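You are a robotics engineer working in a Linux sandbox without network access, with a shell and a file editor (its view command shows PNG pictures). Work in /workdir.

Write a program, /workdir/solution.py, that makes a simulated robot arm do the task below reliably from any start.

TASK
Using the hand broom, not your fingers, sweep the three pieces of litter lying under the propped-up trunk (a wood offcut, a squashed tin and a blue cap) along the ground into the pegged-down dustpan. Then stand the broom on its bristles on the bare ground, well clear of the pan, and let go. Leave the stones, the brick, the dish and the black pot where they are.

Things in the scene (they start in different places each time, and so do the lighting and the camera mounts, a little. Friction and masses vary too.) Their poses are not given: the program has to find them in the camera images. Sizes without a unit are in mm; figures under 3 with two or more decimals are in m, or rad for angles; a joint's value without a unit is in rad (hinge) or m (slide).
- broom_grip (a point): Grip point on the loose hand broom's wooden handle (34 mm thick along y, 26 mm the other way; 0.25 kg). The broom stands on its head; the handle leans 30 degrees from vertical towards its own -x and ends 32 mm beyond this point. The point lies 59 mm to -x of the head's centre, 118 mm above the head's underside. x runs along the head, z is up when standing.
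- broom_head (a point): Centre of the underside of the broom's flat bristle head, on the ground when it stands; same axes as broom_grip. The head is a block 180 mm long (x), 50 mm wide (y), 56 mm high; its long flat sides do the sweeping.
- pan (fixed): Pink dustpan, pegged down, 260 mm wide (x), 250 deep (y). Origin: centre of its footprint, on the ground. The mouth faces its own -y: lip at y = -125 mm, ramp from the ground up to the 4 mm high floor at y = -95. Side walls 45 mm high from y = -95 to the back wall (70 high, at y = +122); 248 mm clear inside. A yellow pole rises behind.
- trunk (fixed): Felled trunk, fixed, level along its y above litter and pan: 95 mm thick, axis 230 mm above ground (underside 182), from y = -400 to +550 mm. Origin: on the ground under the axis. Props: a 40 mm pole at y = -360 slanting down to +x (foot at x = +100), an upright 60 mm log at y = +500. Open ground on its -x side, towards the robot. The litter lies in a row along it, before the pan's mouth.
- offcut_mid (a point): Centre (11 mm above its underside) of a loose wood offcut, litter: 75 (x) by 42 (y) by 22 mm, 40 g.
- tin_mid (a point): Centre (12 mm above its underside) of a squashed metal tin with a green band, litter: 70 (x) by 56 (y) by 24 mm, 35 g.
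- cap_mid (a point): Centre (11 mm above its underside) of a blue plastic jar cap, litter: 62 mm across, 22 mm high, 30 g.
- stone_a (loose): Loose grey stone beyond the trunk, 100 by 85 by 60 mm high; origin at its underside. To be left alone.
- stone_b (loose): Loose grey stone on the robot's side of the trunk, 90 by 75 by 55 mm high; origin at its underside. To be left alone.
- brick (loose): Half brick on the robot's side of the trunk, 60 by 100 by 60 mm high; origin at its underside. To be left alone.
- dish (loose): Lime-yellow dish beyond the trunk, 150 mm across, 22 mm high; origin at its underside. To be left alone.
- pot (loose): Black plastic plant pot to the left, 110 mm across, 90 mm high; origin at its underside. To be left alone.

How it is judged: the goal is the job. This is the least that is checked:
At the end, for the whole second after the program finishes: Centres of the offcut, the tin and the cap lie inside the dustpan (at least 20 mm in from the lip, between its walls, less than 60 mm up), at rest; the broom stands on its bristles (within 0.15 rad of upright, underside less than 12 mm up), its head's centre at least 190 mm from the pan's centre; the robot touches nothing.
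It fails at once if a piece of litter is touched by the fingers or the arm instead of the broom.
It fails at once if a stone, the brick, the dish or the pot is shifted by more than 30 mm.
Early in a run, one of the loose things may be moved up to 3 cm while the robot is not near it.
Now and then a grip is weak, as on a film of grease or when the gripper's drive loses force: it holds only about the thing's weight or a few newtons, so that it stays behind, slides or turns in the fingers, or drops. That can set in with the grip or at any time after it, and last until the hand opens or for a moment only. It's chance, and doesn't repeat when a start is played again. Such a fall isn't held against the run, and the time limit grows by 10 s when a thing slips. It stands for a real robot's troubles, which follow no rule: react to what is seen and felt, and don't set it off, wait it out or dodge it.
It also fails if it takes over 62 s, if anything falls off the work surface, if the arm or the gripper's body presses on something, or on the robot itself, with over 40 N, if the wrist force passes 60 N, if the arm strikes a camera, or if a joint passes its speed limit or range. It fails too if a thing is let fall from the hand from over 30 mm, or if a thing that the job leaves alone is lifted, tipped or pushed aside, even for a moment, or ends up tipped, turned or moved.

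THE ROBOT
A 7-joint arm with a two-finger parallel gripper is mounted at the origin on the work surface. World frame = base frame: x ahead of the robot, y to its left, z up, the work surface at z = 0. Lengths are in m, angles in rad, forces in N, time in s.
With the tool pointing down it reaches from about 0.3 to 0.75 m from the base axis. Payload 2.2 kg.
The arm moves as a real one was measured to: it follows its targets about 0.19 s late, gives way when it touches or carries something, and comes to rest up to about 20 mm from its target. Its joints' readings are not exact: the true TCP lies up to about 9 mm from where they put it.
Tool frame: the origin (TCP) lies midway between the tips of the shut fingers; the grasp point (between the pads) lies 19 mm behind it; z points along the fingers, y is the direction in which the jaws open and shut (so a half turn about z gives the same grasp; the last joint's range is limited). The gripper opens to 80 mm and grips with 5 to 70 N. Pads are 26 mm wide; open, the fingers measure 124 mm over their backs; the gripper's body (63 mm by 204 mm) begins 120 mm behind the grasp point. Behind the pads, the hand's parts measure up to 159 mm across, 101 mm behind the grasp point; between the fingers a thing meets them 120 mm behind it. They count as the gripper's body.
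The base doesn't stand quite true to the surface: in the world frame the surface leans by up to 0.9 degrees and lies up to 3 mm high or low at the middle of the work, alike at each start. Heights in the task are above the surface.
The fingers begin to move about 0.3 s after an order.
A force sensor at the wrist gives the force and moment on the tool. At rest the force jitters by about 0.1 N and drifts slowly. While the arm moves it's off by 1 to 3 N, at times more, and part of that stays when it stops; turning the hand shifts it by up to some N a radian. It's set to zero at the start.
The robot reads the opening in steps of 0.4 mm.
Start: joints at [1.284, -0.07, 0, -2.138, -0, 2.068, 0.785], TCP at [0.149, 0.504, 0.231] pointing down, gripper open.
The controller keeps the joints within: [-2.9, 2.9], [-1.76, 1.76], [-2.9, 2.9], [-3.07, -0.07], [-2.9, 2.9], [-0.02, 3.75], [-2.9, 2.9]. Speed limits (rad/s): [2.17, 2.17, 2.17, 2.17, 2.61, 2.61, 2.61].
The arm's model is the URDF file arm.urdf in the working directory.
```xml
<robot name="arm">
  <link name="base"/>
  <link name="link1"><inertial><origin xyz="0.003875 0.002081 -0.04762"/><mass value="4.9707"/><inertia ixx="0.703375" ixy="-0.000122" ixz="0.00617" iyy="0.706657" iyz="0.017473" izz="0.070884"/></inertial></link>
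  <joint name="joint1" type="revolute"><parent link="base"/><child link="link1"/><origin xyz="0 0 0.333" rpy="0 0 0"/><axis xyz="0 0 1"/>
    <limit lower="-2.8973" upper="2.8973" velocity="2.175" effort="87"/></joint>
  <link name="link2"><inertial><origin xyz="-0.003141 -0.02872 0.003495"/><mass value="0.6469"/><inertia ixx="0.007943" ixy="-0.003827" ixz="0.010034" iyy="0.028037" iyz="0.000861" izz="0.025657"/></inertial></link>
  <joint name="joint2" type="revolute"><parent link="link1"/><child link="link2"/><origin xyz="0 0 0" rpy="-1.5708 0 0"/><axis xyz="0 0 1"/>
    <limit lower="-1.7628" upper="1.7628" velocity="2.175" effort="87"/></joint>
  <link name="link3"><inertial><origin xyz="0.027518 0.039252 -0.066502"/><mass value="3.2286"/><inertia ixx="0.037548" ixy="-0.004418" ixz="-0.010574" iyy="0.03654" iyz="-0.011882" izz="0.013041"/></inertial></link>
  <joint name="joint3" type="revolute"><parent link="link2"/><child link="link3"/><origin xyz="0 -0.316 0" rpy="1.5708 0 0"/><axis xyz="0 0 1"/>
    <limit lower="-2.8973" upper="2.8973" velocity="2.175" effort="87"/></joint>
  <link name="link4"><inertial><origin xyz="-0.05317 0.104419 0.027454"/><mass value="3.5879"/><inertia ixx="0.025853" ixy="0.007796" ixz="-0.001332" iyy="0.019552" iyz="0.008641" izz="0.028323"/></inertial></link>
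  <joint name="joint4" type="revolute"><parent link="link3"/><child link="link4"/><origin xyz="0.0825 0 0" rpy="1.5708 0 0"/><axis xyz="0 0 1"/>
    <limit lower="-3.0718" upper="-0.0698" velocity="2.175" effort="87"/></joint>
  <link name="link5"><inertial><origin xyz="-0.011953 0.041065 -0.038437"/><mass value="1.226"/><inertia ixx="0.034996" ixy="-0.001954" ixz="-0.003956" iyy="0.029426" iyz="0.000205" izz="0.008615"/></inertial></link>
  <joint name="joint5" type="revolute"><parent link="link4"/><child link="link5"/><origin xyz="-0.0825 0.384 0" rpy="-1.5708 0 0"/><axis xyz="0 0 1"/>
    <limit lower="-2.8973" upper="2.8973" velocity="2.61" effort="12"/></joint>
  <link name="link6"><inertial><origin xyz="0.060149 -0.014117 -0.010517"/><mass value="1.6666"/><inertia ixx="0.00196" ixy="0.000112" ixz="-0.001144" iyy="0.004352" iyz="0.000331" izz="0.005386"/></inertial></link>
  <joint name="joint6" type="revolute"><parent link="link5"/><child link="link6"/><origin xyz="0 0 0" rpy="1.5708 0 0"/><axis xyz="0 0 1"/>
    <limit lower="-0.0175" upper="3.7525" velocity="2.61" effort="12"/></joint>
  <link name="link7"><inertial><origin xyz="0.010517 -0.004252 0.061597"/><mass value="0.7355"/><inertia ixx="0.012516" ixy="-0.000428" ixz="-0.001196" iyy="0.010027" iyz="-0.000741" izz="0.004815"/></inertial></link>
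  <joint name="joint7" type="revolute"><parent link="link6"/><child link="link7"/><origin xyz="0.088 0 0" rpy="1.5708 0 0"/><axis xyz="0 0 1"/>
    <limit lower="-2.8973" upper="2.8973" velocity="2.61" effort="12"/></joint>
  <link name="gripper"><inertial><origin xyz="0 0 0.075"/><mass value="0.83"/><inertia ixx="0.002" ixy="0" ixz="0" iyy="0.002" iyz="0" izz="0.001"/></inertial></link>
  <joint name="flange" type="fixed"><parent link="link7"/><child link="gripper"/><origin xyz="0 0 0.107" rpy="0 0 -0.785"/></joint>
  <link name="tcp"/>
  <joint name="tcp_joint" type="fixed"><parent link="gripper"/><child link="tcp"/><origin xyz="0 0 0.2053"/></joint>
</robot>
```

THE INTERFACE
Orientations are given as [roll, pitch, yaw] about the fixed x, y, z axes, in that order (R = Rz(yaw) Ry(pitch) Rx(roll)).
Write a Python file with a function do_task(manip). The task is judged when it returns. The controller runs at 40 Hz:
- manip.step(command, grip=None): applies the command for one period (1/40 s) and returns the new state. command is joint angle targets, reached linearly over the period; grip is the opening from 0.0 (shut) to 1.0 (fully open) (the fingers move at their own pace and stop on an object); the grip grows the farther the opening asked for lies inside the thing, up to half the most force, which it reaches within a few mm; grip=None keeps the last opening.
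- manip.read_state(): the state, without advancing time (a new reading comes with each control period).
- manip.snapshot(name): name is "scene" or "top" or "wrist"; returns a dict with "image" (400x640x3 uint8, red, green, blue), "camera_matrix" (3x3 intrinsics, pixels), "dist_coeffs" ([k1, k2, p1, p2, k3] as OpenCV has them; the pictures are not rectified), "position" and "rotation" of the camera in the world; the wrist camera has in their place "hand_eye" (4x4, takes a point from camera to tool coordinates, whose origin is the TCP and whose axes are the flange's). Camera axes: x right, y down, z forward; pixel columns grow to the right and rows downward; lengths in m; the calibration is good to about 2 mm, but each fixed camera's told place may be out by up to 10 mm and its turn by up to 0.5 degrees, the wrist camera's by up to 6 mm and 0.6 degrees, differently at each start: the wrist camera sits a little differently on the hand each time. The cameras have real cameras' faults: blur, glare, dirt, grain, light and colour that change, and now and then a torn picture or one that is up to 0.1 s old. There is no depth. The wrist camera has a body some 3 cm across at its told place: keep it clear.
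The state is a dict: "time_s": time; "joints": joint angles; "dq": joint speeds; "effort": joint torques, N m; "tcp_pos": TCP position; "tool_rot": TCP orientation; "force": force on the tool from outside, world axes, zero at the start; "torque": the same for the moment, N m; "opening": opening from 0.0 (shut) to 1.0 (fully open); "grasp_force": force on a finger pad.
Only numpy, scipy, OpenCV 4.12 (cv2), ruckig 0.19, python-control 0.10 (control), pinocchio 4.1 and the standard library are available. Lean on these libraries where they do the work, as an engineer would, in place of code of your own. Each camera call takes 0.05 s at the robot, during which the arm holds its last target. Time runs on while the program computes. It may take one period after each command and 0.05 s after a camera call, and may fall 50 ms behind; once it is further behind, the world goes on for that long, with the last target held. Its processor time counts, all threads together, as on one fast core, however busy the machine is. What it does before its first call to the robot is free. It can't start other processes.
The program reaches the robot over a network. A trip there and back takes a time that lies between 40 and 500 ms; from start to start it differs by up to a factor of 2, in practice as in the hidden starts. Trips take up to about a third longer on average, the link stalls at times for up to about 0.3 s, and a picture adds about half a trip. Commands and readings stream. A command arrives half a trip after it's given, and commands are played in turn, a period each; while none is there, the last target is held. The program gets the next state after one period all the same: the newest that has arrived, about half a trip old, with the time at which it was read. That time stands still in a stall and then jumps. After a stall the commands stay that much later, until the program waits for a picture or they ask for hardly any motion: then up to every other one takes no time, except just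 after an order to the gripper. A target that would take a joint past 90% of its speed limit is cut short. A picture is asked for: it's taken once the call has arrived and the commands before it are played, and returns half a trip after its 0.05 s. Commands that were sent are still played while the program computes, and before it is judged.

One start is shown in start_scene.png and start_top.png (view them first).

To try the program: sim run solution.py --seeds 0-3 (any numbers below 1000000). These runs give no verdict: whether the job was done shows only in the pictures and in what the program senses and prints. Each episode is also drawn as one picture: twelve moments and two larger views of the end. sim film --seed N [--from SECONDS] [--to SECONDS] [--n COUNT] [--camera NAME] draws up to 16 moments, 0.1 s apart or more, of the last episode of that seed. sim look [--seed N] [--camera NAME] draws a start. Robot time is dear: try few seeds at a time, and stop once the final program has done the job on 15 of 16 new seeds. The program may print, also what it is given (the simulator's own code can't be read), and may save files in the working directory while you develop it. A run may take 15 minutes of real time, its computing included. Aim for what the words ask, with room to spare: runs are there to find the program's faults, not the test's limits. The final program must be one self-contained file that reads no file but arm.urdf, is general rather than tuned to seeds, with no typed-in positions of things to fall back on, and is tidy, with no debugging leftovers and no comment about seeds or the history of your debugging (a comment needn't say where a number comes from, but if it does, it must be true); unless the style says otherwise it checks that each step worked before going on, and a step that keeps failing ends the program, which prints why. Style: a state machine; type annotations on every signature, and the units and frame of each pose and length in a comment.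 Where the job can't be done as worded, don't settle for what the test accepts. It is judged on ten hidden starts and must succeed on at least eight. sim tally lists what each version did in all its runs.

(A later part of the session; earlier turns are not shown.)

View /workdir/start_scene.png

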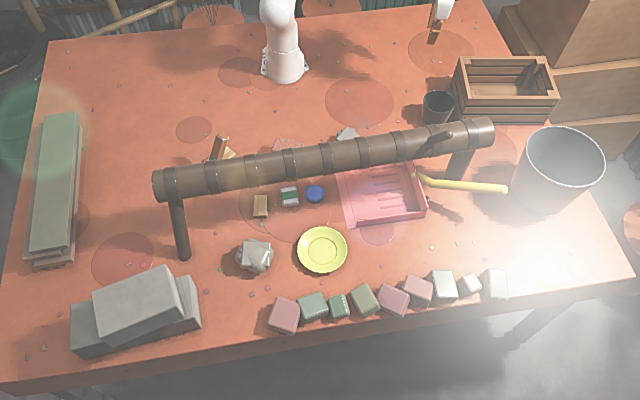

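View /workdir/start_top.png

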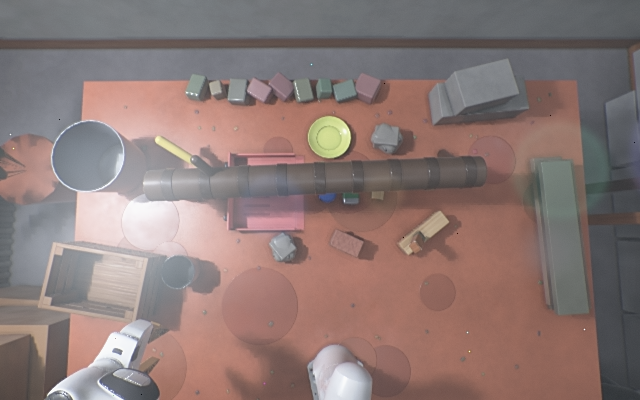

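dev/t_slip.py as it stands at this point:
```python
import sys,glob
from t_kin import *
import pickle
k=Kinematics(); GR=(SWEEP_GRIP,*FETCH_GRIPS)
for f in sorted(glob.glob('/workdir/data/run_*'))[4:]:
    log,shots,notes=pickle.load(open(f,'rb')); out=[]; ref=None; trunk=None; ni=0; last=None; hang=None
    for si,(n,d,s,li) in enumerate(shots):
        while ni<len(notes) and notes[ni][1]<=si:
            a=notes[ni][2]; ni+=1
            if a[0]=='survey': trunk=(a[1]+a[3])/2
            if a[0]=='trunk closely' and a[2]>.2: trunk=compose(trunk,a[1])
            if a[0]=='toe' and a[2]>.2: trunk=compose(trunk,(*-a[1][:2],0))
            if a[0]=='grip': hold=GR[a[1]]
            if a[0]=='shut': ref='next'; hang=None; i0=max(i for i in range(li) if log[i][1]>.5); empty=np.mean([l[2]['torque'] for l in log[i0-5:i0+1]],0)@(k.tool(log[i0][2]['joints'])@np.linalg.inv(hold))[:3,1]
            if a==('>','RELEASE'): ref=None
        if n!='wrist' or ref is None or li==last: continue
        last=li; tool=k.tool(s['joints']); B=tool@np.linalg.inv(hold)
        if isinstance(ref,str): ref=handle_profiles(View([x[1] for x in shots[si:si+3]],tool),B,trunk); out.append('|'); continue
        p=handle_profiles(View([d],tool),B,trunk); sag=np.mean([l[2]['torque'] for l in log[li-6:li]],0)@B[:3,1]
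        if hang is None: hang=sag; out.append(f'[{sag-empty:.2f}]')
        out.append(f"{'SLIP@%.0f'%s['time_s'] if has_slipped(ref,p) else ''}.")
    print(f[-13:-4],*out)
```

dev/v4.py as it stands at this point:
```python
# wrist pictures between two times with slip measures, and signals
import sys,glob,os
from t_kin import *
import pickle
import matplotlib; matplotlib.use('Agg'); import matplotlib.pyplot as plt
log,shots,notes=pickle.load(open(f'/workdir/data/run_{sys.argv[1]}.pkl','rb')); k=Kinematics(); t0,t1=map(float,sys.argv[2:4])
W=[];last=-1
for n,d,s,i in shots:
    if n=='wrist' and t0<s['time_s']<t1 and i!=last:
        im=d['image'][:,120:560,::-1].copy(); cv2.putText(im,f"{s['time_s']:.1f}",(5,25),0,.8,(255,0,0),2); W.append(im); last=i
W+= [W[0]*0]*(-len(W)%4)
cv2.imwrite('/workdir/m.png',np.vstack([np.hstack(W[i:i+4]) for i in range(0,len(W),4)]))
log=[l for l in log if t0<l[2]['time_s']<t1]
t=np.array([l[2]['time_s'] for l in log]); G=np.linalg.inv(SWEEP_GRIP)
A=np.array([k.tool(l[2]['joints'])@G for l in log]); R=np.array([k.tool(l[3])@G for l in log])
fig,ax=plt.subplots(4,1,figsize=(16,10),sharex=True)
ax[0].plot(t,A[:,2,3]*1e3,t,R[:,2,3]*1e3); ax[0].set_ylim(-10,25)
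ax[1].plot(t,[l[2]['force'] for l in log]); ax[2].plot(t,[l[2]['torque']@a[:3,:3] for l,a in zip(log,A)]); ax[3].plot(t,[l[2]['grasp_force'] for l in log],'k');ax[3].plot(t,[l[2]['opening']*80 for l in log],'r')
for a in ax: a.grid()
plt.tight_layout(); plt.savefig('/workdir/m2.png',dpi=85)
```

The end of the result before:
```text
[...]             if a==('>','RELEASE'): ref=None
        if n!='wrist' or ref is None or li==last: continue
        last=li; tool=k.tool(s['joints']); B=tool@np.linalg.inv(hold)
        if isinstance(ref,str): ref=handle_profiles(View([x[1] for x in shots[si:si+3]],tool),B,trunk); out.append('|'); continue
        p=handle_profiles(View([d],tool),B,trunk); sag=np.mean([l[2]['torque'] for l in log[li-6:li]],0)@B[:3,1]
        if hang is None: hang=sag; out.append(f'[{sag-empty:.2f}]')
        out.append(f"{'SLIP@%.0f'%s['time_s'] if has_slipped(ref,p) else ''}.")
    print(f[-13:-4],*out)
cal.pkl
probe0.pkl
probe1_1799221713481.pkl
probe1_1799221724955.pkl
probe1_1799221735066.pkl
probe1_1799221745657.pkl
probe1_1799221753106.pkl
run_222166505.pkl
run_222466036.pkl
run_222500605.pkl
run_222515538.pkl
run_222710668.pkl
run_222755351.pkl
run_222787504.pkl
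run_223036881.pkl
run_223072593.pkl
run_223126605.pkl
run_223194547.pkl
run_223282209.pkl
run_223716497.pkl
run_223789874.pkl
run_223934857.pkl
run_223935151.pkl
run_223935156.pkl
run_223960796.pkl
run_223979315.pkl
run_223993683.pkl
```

```bash
cd /workdir; sim tally | tail -2; sim film --seed 203 --from 29 --to 44 --n 16 --camera wrist;  sim film --seed 203 --from 27 --to 44 --n 16 --camera top; sim film --seed 202 --from 32 --to 43 --n 16 --camera wrist
```

```text
version 10, dev/try.py: 6 runs, on seeds 100-105; peak wrist force 4 N, highest fall 0 mm, largest shift of a thing to be left alone 0 mm
version 11, solution.py as it stands: 4 runs, on seeds 200-203; peak wrist force 5 N, highest fall 0 mm, largest shift of a thing to be left alone 51 mm
picture: /workdir/pics/part_0_203.png
picture: /workdir/pics/part_1_203.png
picture: /workdir/pics/part_2_202.png
```

View /workdir/pics/part_0_203.png

View /workdir/pics/part_1_203.png

View /workdir/pics/part_2_202.png

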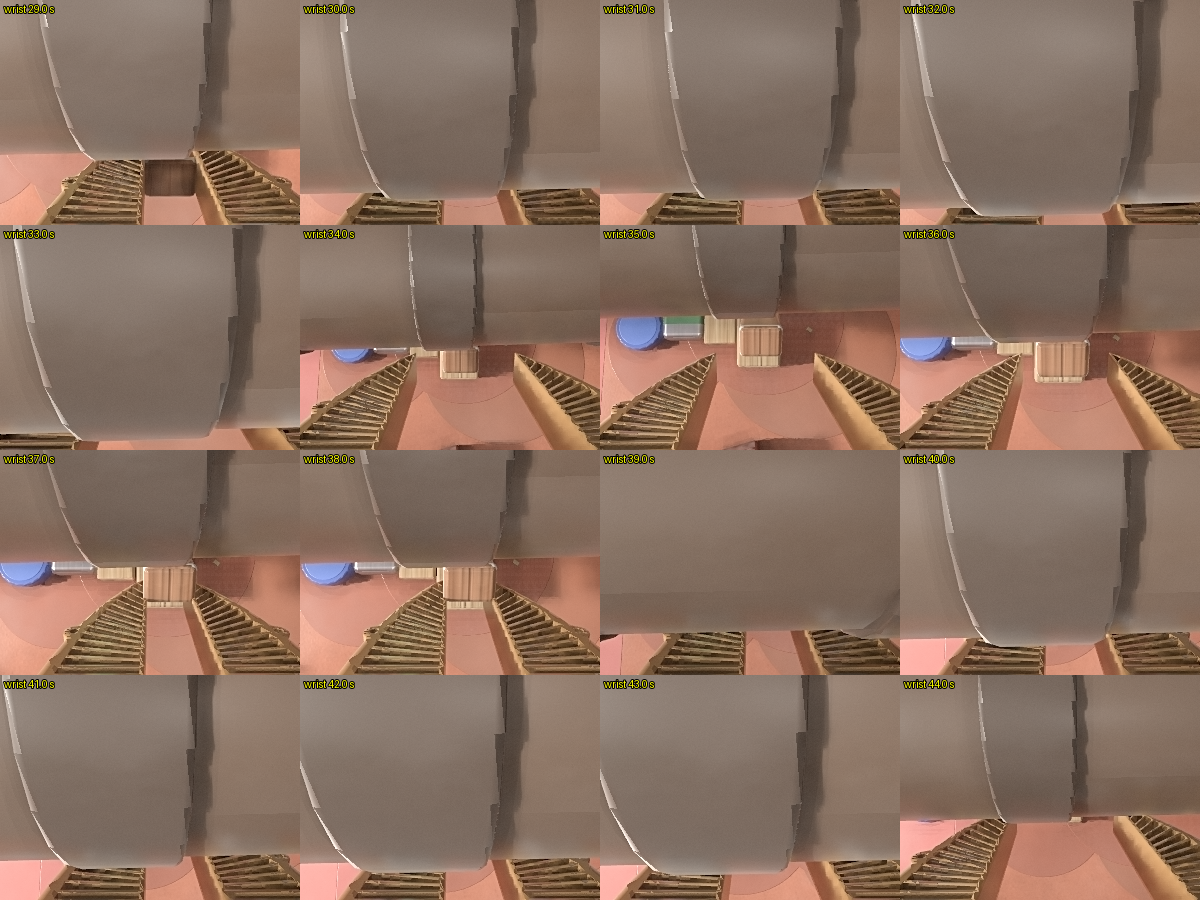

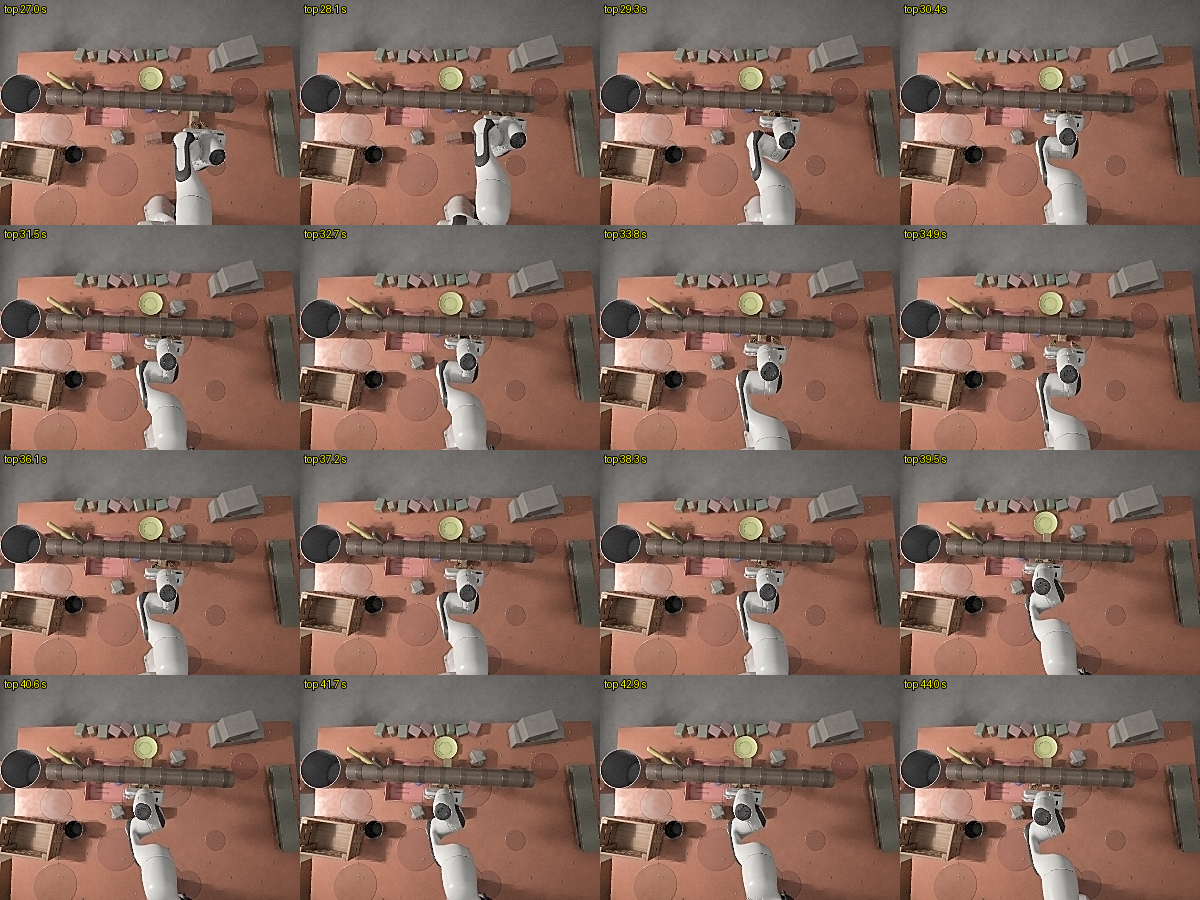

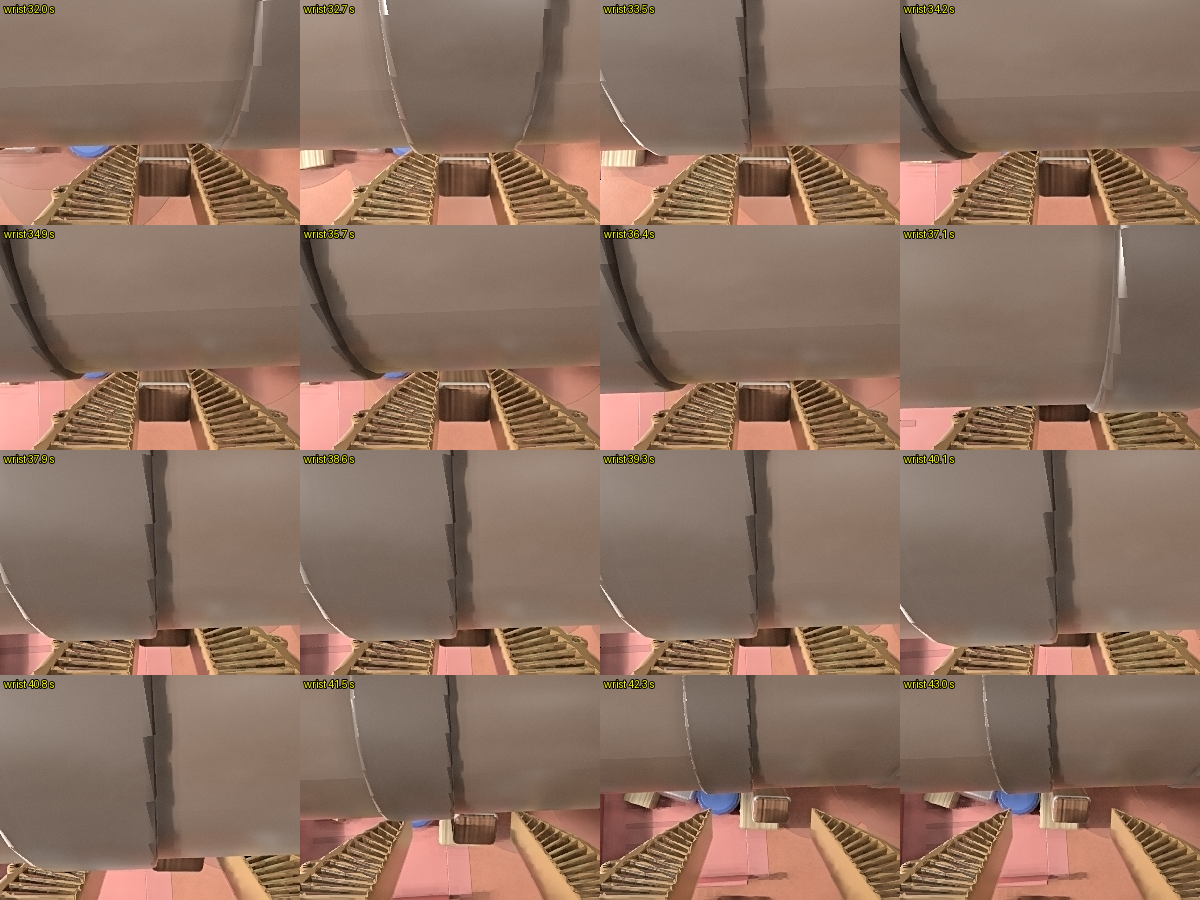

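```bash
cd /workdir; sim run dev/try.py --seeds 202-203
```

```text
seed 202: ran (69.96 s, 0.51 s of it while the program computed)
  peaks (forces smoothed over 0.04 s; joint_speed as a share of its limit): {'wrist_N': 3.4, 'joint_speed': 0.7}
  printed:
      0.0 > SURVEY
      1.4 litter cap [-0.015 -0.141] 0.97 tin [-0.004 -0.053] 0.67 offcut [-0.018  0.034] 0.68
      1.4 survey [0.601 0.029 0.033] 0.645 [0.599 0.026 0.026] 0.614 pan [-0.003  0.26   0.03 ] 0.554 broom [ 0.477 -0.314 -1.593] [-0.133 -0.338 -1.622] 0.636
      1.4 > LOOK
      4.2 grip 2 0.057
      4.5 see broom [ 0.488 -0.321 -1.543] [ 0.011 -0.007  0.05 ] 0.632
      4.5 trunk closely [ 0.019 -0.    -0.   ] 0.446
      4.5 grip 2 0.073
      4.5 > GRIP
      6.0 see broom [ 0.471 -0.306 -1.541] [-0.017  0.015  0.002] 0.712
      8.6 shut 23.979 34.995 0.001
    11.1 s: GRIP failed: the handle has moved in the fingers
     11.1 > RELEASE
     14.5 > GRIP
     14.8 see broom [ 0.474 -0.309 -1.538] [-0.001 -0.002  0.002] 0.701
     17.2 shut 23.979 34.993 0.001
     19.0 > FETCH
     20.2 > RELEASE
     23.8 > LOOK
     27.1 grip 0 0.037
     27.4 see broom [ 0.456 -0.324 -1.351] [-0.006  0.001 -0.011] 0.836
     27.4 trunk closely [-0.01  0.   -0.  ] 0.331
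     27.4 grip 0 0.032
     27.4 > GRIP
     28.9 see broom [ 0.457 -0.322 -1.348] [0.001 0.002 0.003] 0.811
     31.2 shut 31.972 34.989 0.001
    33.6 s: GRIP failed: the handle has moved in the fingers
     33.6 > RELEASE
     37.0 > GRIP
     37.3 see broom [ 0.461 -0.322 -1.349] [ 0.001  0.001 -0.003] 0.813
     39.6 shut 31.972 34.998 0.001
     41.3 > ENTER
     44.5 > GAUGE
     45.8 ground 0.002 0.001
     46.5 toe [-0.024  0.002 -0.04 ] 0.290 [-0.047 -0.258 -0.004]
     46.7 obstacles [array([0.186, 0.   , 0.075]), array([ 0.16 , -0.184,  0.058])] [array([-0.204,  0.216,  0.052]), array([-0.197,  0.021,  0.036]), array([-0.208,  0.08 ,  0.036])]
     46.7 litter cap [-0.015 -0.141] 0.97 tin [-0.004 -0.053] 0.67 offcut [-0.018  0.034] 0.66
     47.9 > SWEEP
     47.9 stroke [-0.072 -0.257 -0.006] [-0.011 -0.011 -0.011 -0.011 -0.011] -0.011 0.055
    53.2 s: SWEEP failed: the handle has moved in the fingers
     53.2 > RELEASE
     56.6 > GRIP
     57.0 see broom [0.625 0.052 0.011] [-0.    -0.    -0.021] 0.371
     59.3 shut 31.972 34.998 0.001
    61.7 s: GRIP failed: the handle has moved in the fingers
     61.7 > RELEASE
     65.0 > GRIP
     65.2 see broom [0.604 0.053 0.03 ] [-0.025  0.     0.018] 0.273
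     65.9 see broom [0.604 0.053 0.029] [-0.025  0.     0.017] 0.288
     68.5 shut 28.547 35.002 0.002
    68.5 s: GRIP failed: the fingers have no firm grip on the handle
    Giving up: GRIP keeps failing (the fingers have no firm grip on the handle).
    /workdir/data/run_224329864.pkl
seed 203: ran (49.15 s, 0.5 s of it while the program computed)
  peaks (forces smoothed over 0.04 s; joint_speed as a share of its limit): {'wrist_N': 5.17, 'joint_speed': 0.7}
  printed:
      0.0 > SURVEY
      1.0 litter cap [-0.001  0.03 ] 0.81 tin [ 0.005 -0.045] 0.71 offcut [ 0.006 -0.138] 0.86
      1.0 survey [ 0.614  0.03  -0.062] 0.728 [ 0.621  0.01  -0.069] 0.596 pan [0.003 0.289 0.005] 0.478 broom [ 0.477 -0.299 -1.274] [-0.119 -0.327 -1.209] 0.849
      1.0 > LOOK
      3.8 grip 1 0.040
      4.2 see broom [ 0.509 -0.313 -1.255] [ 0.032 -0.014  0.019] 0.561
      4.2 trunk closely [0.011 0.    0.   ] 0.409
      4.2 grip 1 0.022
      4.2 > GRIP
      5.6 see broom [ 0.506 -0.31  -1.247] [-0.003  0.002  0.008] 0.436
      8.0 shut 24.360 35.006 0.001
      9.4 > FETCH
     10.5 > RELEASE
     14.1 > LOOK
     15.5 grip 0 0.038
     15.7 see broom [ 0.48  -0.318 -1.053] [-0.002 -0.005  0.   ] 0.787
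     15.7 trunk closely [-0.004  0.     0.   ] 0.336
     15.7 grip 0 0.036
     15.7 > GRIP
     17.2 see broom [ 0.48  -0.316 -1.053] [-0.     0.002  0.   ] 0.724
     19.6 shut 31.972 35.000 0.001
     21.0 > ENTER
     23.7 > GAUGE
     25.2 ground 0.003 0.001
     25.7 toe [-0.026  0.01   0.   ] 0.328 [-0.045 -0.255 -0.003]
     25.9 obstacles [array([0.182, 0.024, 0.075]), array([ 0.155, -0.144,  0.058])] [array([-0.2  ,  0.216,  0.052]), array([-0.189, -0.032,  0.036]), array([-0.205,  0.026,  0.036])]
     25.9 litter cap [-0.001  0.03 ] 0.82 tin [ 0.005 -0.045] 0.70 offcut [ 0.006 -0.138] 0.87
     27.0 > SWEEP
     27.0 stroke [-0.072 -0.246 -0.004] [ 0.002 -0.014 -0.014 -0.001 -0.005] -0.001 0.084
    30.8 s: SWEEP failed: the handle has moved in the fingers
     30.8 > RELEASE
     33.9 > GRIP
     34.0 see broom [ 0.62  -0.038 -0.068] [-0.03   0.     0.002] 0.305
     36.6 shut 30.069 34.970 0.001
     37.9 > SWEEP
     37.9 stroke [-0.028 -0.046 -0.002] [ 0.001 -0.004 -0.005 -0.005 -0.004] -0.001 0.084
    41.1 s: SWEEP failed: the handle has moved in the fingers
     41.1 > RELEASE
     44.4 > GRIP
     44.6 see broom [ 0.68   0.071 -0.119] [ 0.029  0.008 -0.056] 0.253
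     45.1 see broom [ 0.68   0.071 -0.117] [ 0.028  0.009 -0.054] 0.248
    45.1 s: GRIP failed: the broom is not seen standing
     45.1 > RELEASE
     46.6 > LOOK
     47.5 grip 0 0.026
     47.7 see broom [ 0.679  0.032 -0.083] [ 0.027 -0.031 -0.02 ] 0.282
    47.7 s: LOOK failed: no grip fits where the broom stands
     47.7 > LOOK
    47.7 s: LOOK failed: no grip fits where the broom stands
     47.7 > LOOK
    47.7 s: LOOK failed: no grip fits where the broom stands
     47.7 > LOOK
    47.7 s: LOOK failed: no grip fits where the broom stands
    Giving up: LOOK keeps failing (no grip fits where the broom stands).
    /workdir/data/run_224298928.pkl
seed 202 drawn, picture: /workdir/pics/film_33_202.png
seed 203 drawn, picture: /workdir/pics/film_33_203.png
2 run
```

```bash
cd /workdir/dev; cat t_kin.py | head -20; cat > t_notes.py <<'E'
import sys,glob,pickle,numpy as np
np.set_printoptions(precision=3,suppress=True,linewidth=200)
for f in sorted(glob.glob('/workdir/data/run_*'))[4:]:
    log,shots,notes=pickle.load(open(f,'rb')); out=[]
    for t,_,a in notes:
        if a[0]=='survey': out.append(f'top-scene {(a[1]-a[3])[:2]*1000}')
        if a[0]=='trunk closely': out.append(f'TC {a[1][0]*1000:.0f} ({a[2]:.2f})')
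        if a[0]=='toe': out.append(f'TOE {a[1][:2]*1000} ({a[2]:.2f}) head {a[3][:2]*1000}')
    print(f[-13:-4],*out)
E
python3 t_notes.py; python3 t_slip.py; python3 v4.py 224329864 0 70
```

View /workdir/m.png

View /workdir/m2.png

```text
import os,time; os.chdir('/workdir')
exec(''.join(open(f'/workdir/dev/{p}.py').read() for p in ('p1_head','p2_vision','p3_arm','p4_plan')))
np.set_printoptions(precision=2,suppress=True,linewidth=200)
if __name__=='__main__':
  k=Kinematics(); rng=np.random.default_rng(0)
  for i in range(30):
    tr=np.array([rng.uniform(.585,.635),rng.uniform(-.035,.12),rng.uniform(-.14,.1)]); br=np.array([rng.uniform(.43,.49),rng.uniform(-.38,-.25),rng.uniform(-1.6,-.8)])
    out=[]
    for g in (SWEEP_GRIP,side_grip(-1)):
        T=transform(br)@g; tools=[backed_off(T,d) for d in (0,.04,.08,.12,.16)]
        qs=[k.solve_afresh(t) for t in tools[::2]]
        out.append(f'gap {trunk_gap(tools,tr)*1000:4.0f} m {min(k.margin(q) for q in qs):.2f} {qs[0]}')
    T=transform(compose(tr,(-.12,-.29,-.2)))@SWEEP_GRIP
    print(relative(tr,br),*out,'porch',[round(k.margin(k.solve_afresh(backed_off(T,d))),2) for d in (0,.08,.16)])
  print(trunk_gap([transform((x,0,0),.006)@SWEEP_GRIP for x in (0,)],np.zeros(3)),trunk_gap([transform((-.025,0,0),.006)@SWEEP_GRIP],np.zeros(3)))
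222710668 top-scene [-8.199  5.032] TC 11 (0.42) TC 0 (0.39) TC 0 (0.41) TOE [6.013 3.981] (0.54) head [ -44.506 -257.293]
222755351 top-scene [13.923 -7.848] TC 17 (0.38) TC -12 (0.44) TOE [ 0.024 14.   ] (0.45) head [ -46.889 -254.317]
222787504 top-scene [25.741 -2.864] TC 17 (0.27) TC -1 (0.35) TOE [0.008 6.   ] (0.42) head [ -46.545 -254.192]
223036881 top-scene [25.741 -2.864] TC 17 (0.28) TOE [2.01  7.998] (0.45) head [ -46.404 -254.053]
223072593 top-scene [18.825 -3.001] TC 9 (0.42) TOE [ 4.07  15.982] (0.60) head [ -48.833 -254.338]
223126605 top-scene [ 1.201 10.157] TC 21 (0.41) TC -7 (0.44) TOE [ 2.    -0.007] (0.63) head [ -46.084 -254.571]
223194547 top-scene [18.949 17.025] TC 12 (0.40) TC 1 (0.36) TC -0 (0.33) TC -0 (0.36) TOE [4.032 5.979] (0.50) head [ -49.91  -257.995]
223282209 top-scene [  0.269 -14.337] TC -1 (0.38) TC -3 (0.42) TOE [-5.982  8.013] (0.51) head [ -47.377 -256.371]
223716497 top-scene [ 1.046 -5.042] TC 10 (0.45) TC 0 (0.43) TOE [ 6.    -0.021] (0.51) head [ -49.768 -261.277]
223789874 top-scene [-9.523 -2.549] TC -41 (0.00) TC 10 (0.15) TOE [-20.005  -1.953] (0.43) head [ -47.612 -260.781]
223934857 top-scene [ 3.248 -0.666] TC 11 (0.41) TOE [6.021 5.979] (0.40) head [ -49.217 -256.124]
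223935151 top-scene [ 3.163 23.921] TC 8 (0.42) TOE [4.052 7.974] (0.57) head [ -49.143 -257.757]
223935156 top-scene [ -0.416 -16.581] TC 13 (0.38) TOE [ 5.995 -2.013] (0.61) head [ -45.85  -259.434]
223960796 top-scene [20.586  3.368] TC 11 (0.29) TOE [-7.99  10.008] (0.38) head [ -45.237 -258.844]
223979315 top-scene [-10.366   6.569] TC 17 (0.26) TOE [8.014 5.982] (0.43) head [ -47.334 -257.565]
223993683 top-scene [29.262 16.569] TC -11 (0.17) TC 13 (0.36) TOE [4.019 7.99 ] (0.43) head [ -46.767 -255.578]
224298928 top-scene [-7.072 20.178] TC 11 (0.41) TC -4 (0.34) TOE [-25.971  10.075] (0.33) head [ -45.027 -254.87 ]
224329864 top-scene [2.017 2.67 ] TC 19 (0.45) TC -10 (0.33) TOE [-23.992   2.098] (0.29) head [ -46.752 -257.85 ]
222710668 | [0.48] . . | | [0.42] . . . . . . . .
222755351 | [0.41] . . | [0.37] . . . . . . . .
222787504 | [0.44] . SLIP@9. | [0.45] . . . .
223036881 | [0.45] . . . . . . .
223072593 | [0.41] . . . . . . .
223126605 | [0.40] . . | [0.36] . . . . . . .
223194547 | [0.37] . . | [0.34] . . . . . . .
223282209 | [0.50] . . | [0.45] . SLIP@27. | [0.43] . . . . . . . . . .
223716497 | [0.45] . | [0.47] . . | [0.43] . . . . . | [0.42] . . .
223789874 | [0.44] . . | [0.40] . | [0.33] . . . . . .
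223934857 | [0.35] . . . . . . .
223935151 | [0.46] . . . . . . .
223935156 | [0.37] . . . . . . .
223960796 | [0.33] . . . . . | [0.36] . . . | [0.36] . . .
223979315 | [0.35] . . . . . . .
223993683 | [0.40] . . | [0.36] . . . . . . .
224298928 | [0.49] . . | [0.47] . . . SLIP@30. | [0.56] . SLIP@41.
224329864 | [0.35] SLIP@10. | [0.34] . . | [0.26] SLIP@33. | [0.31] . . . SLIP@52. | [0.38] SLIP@61.
```

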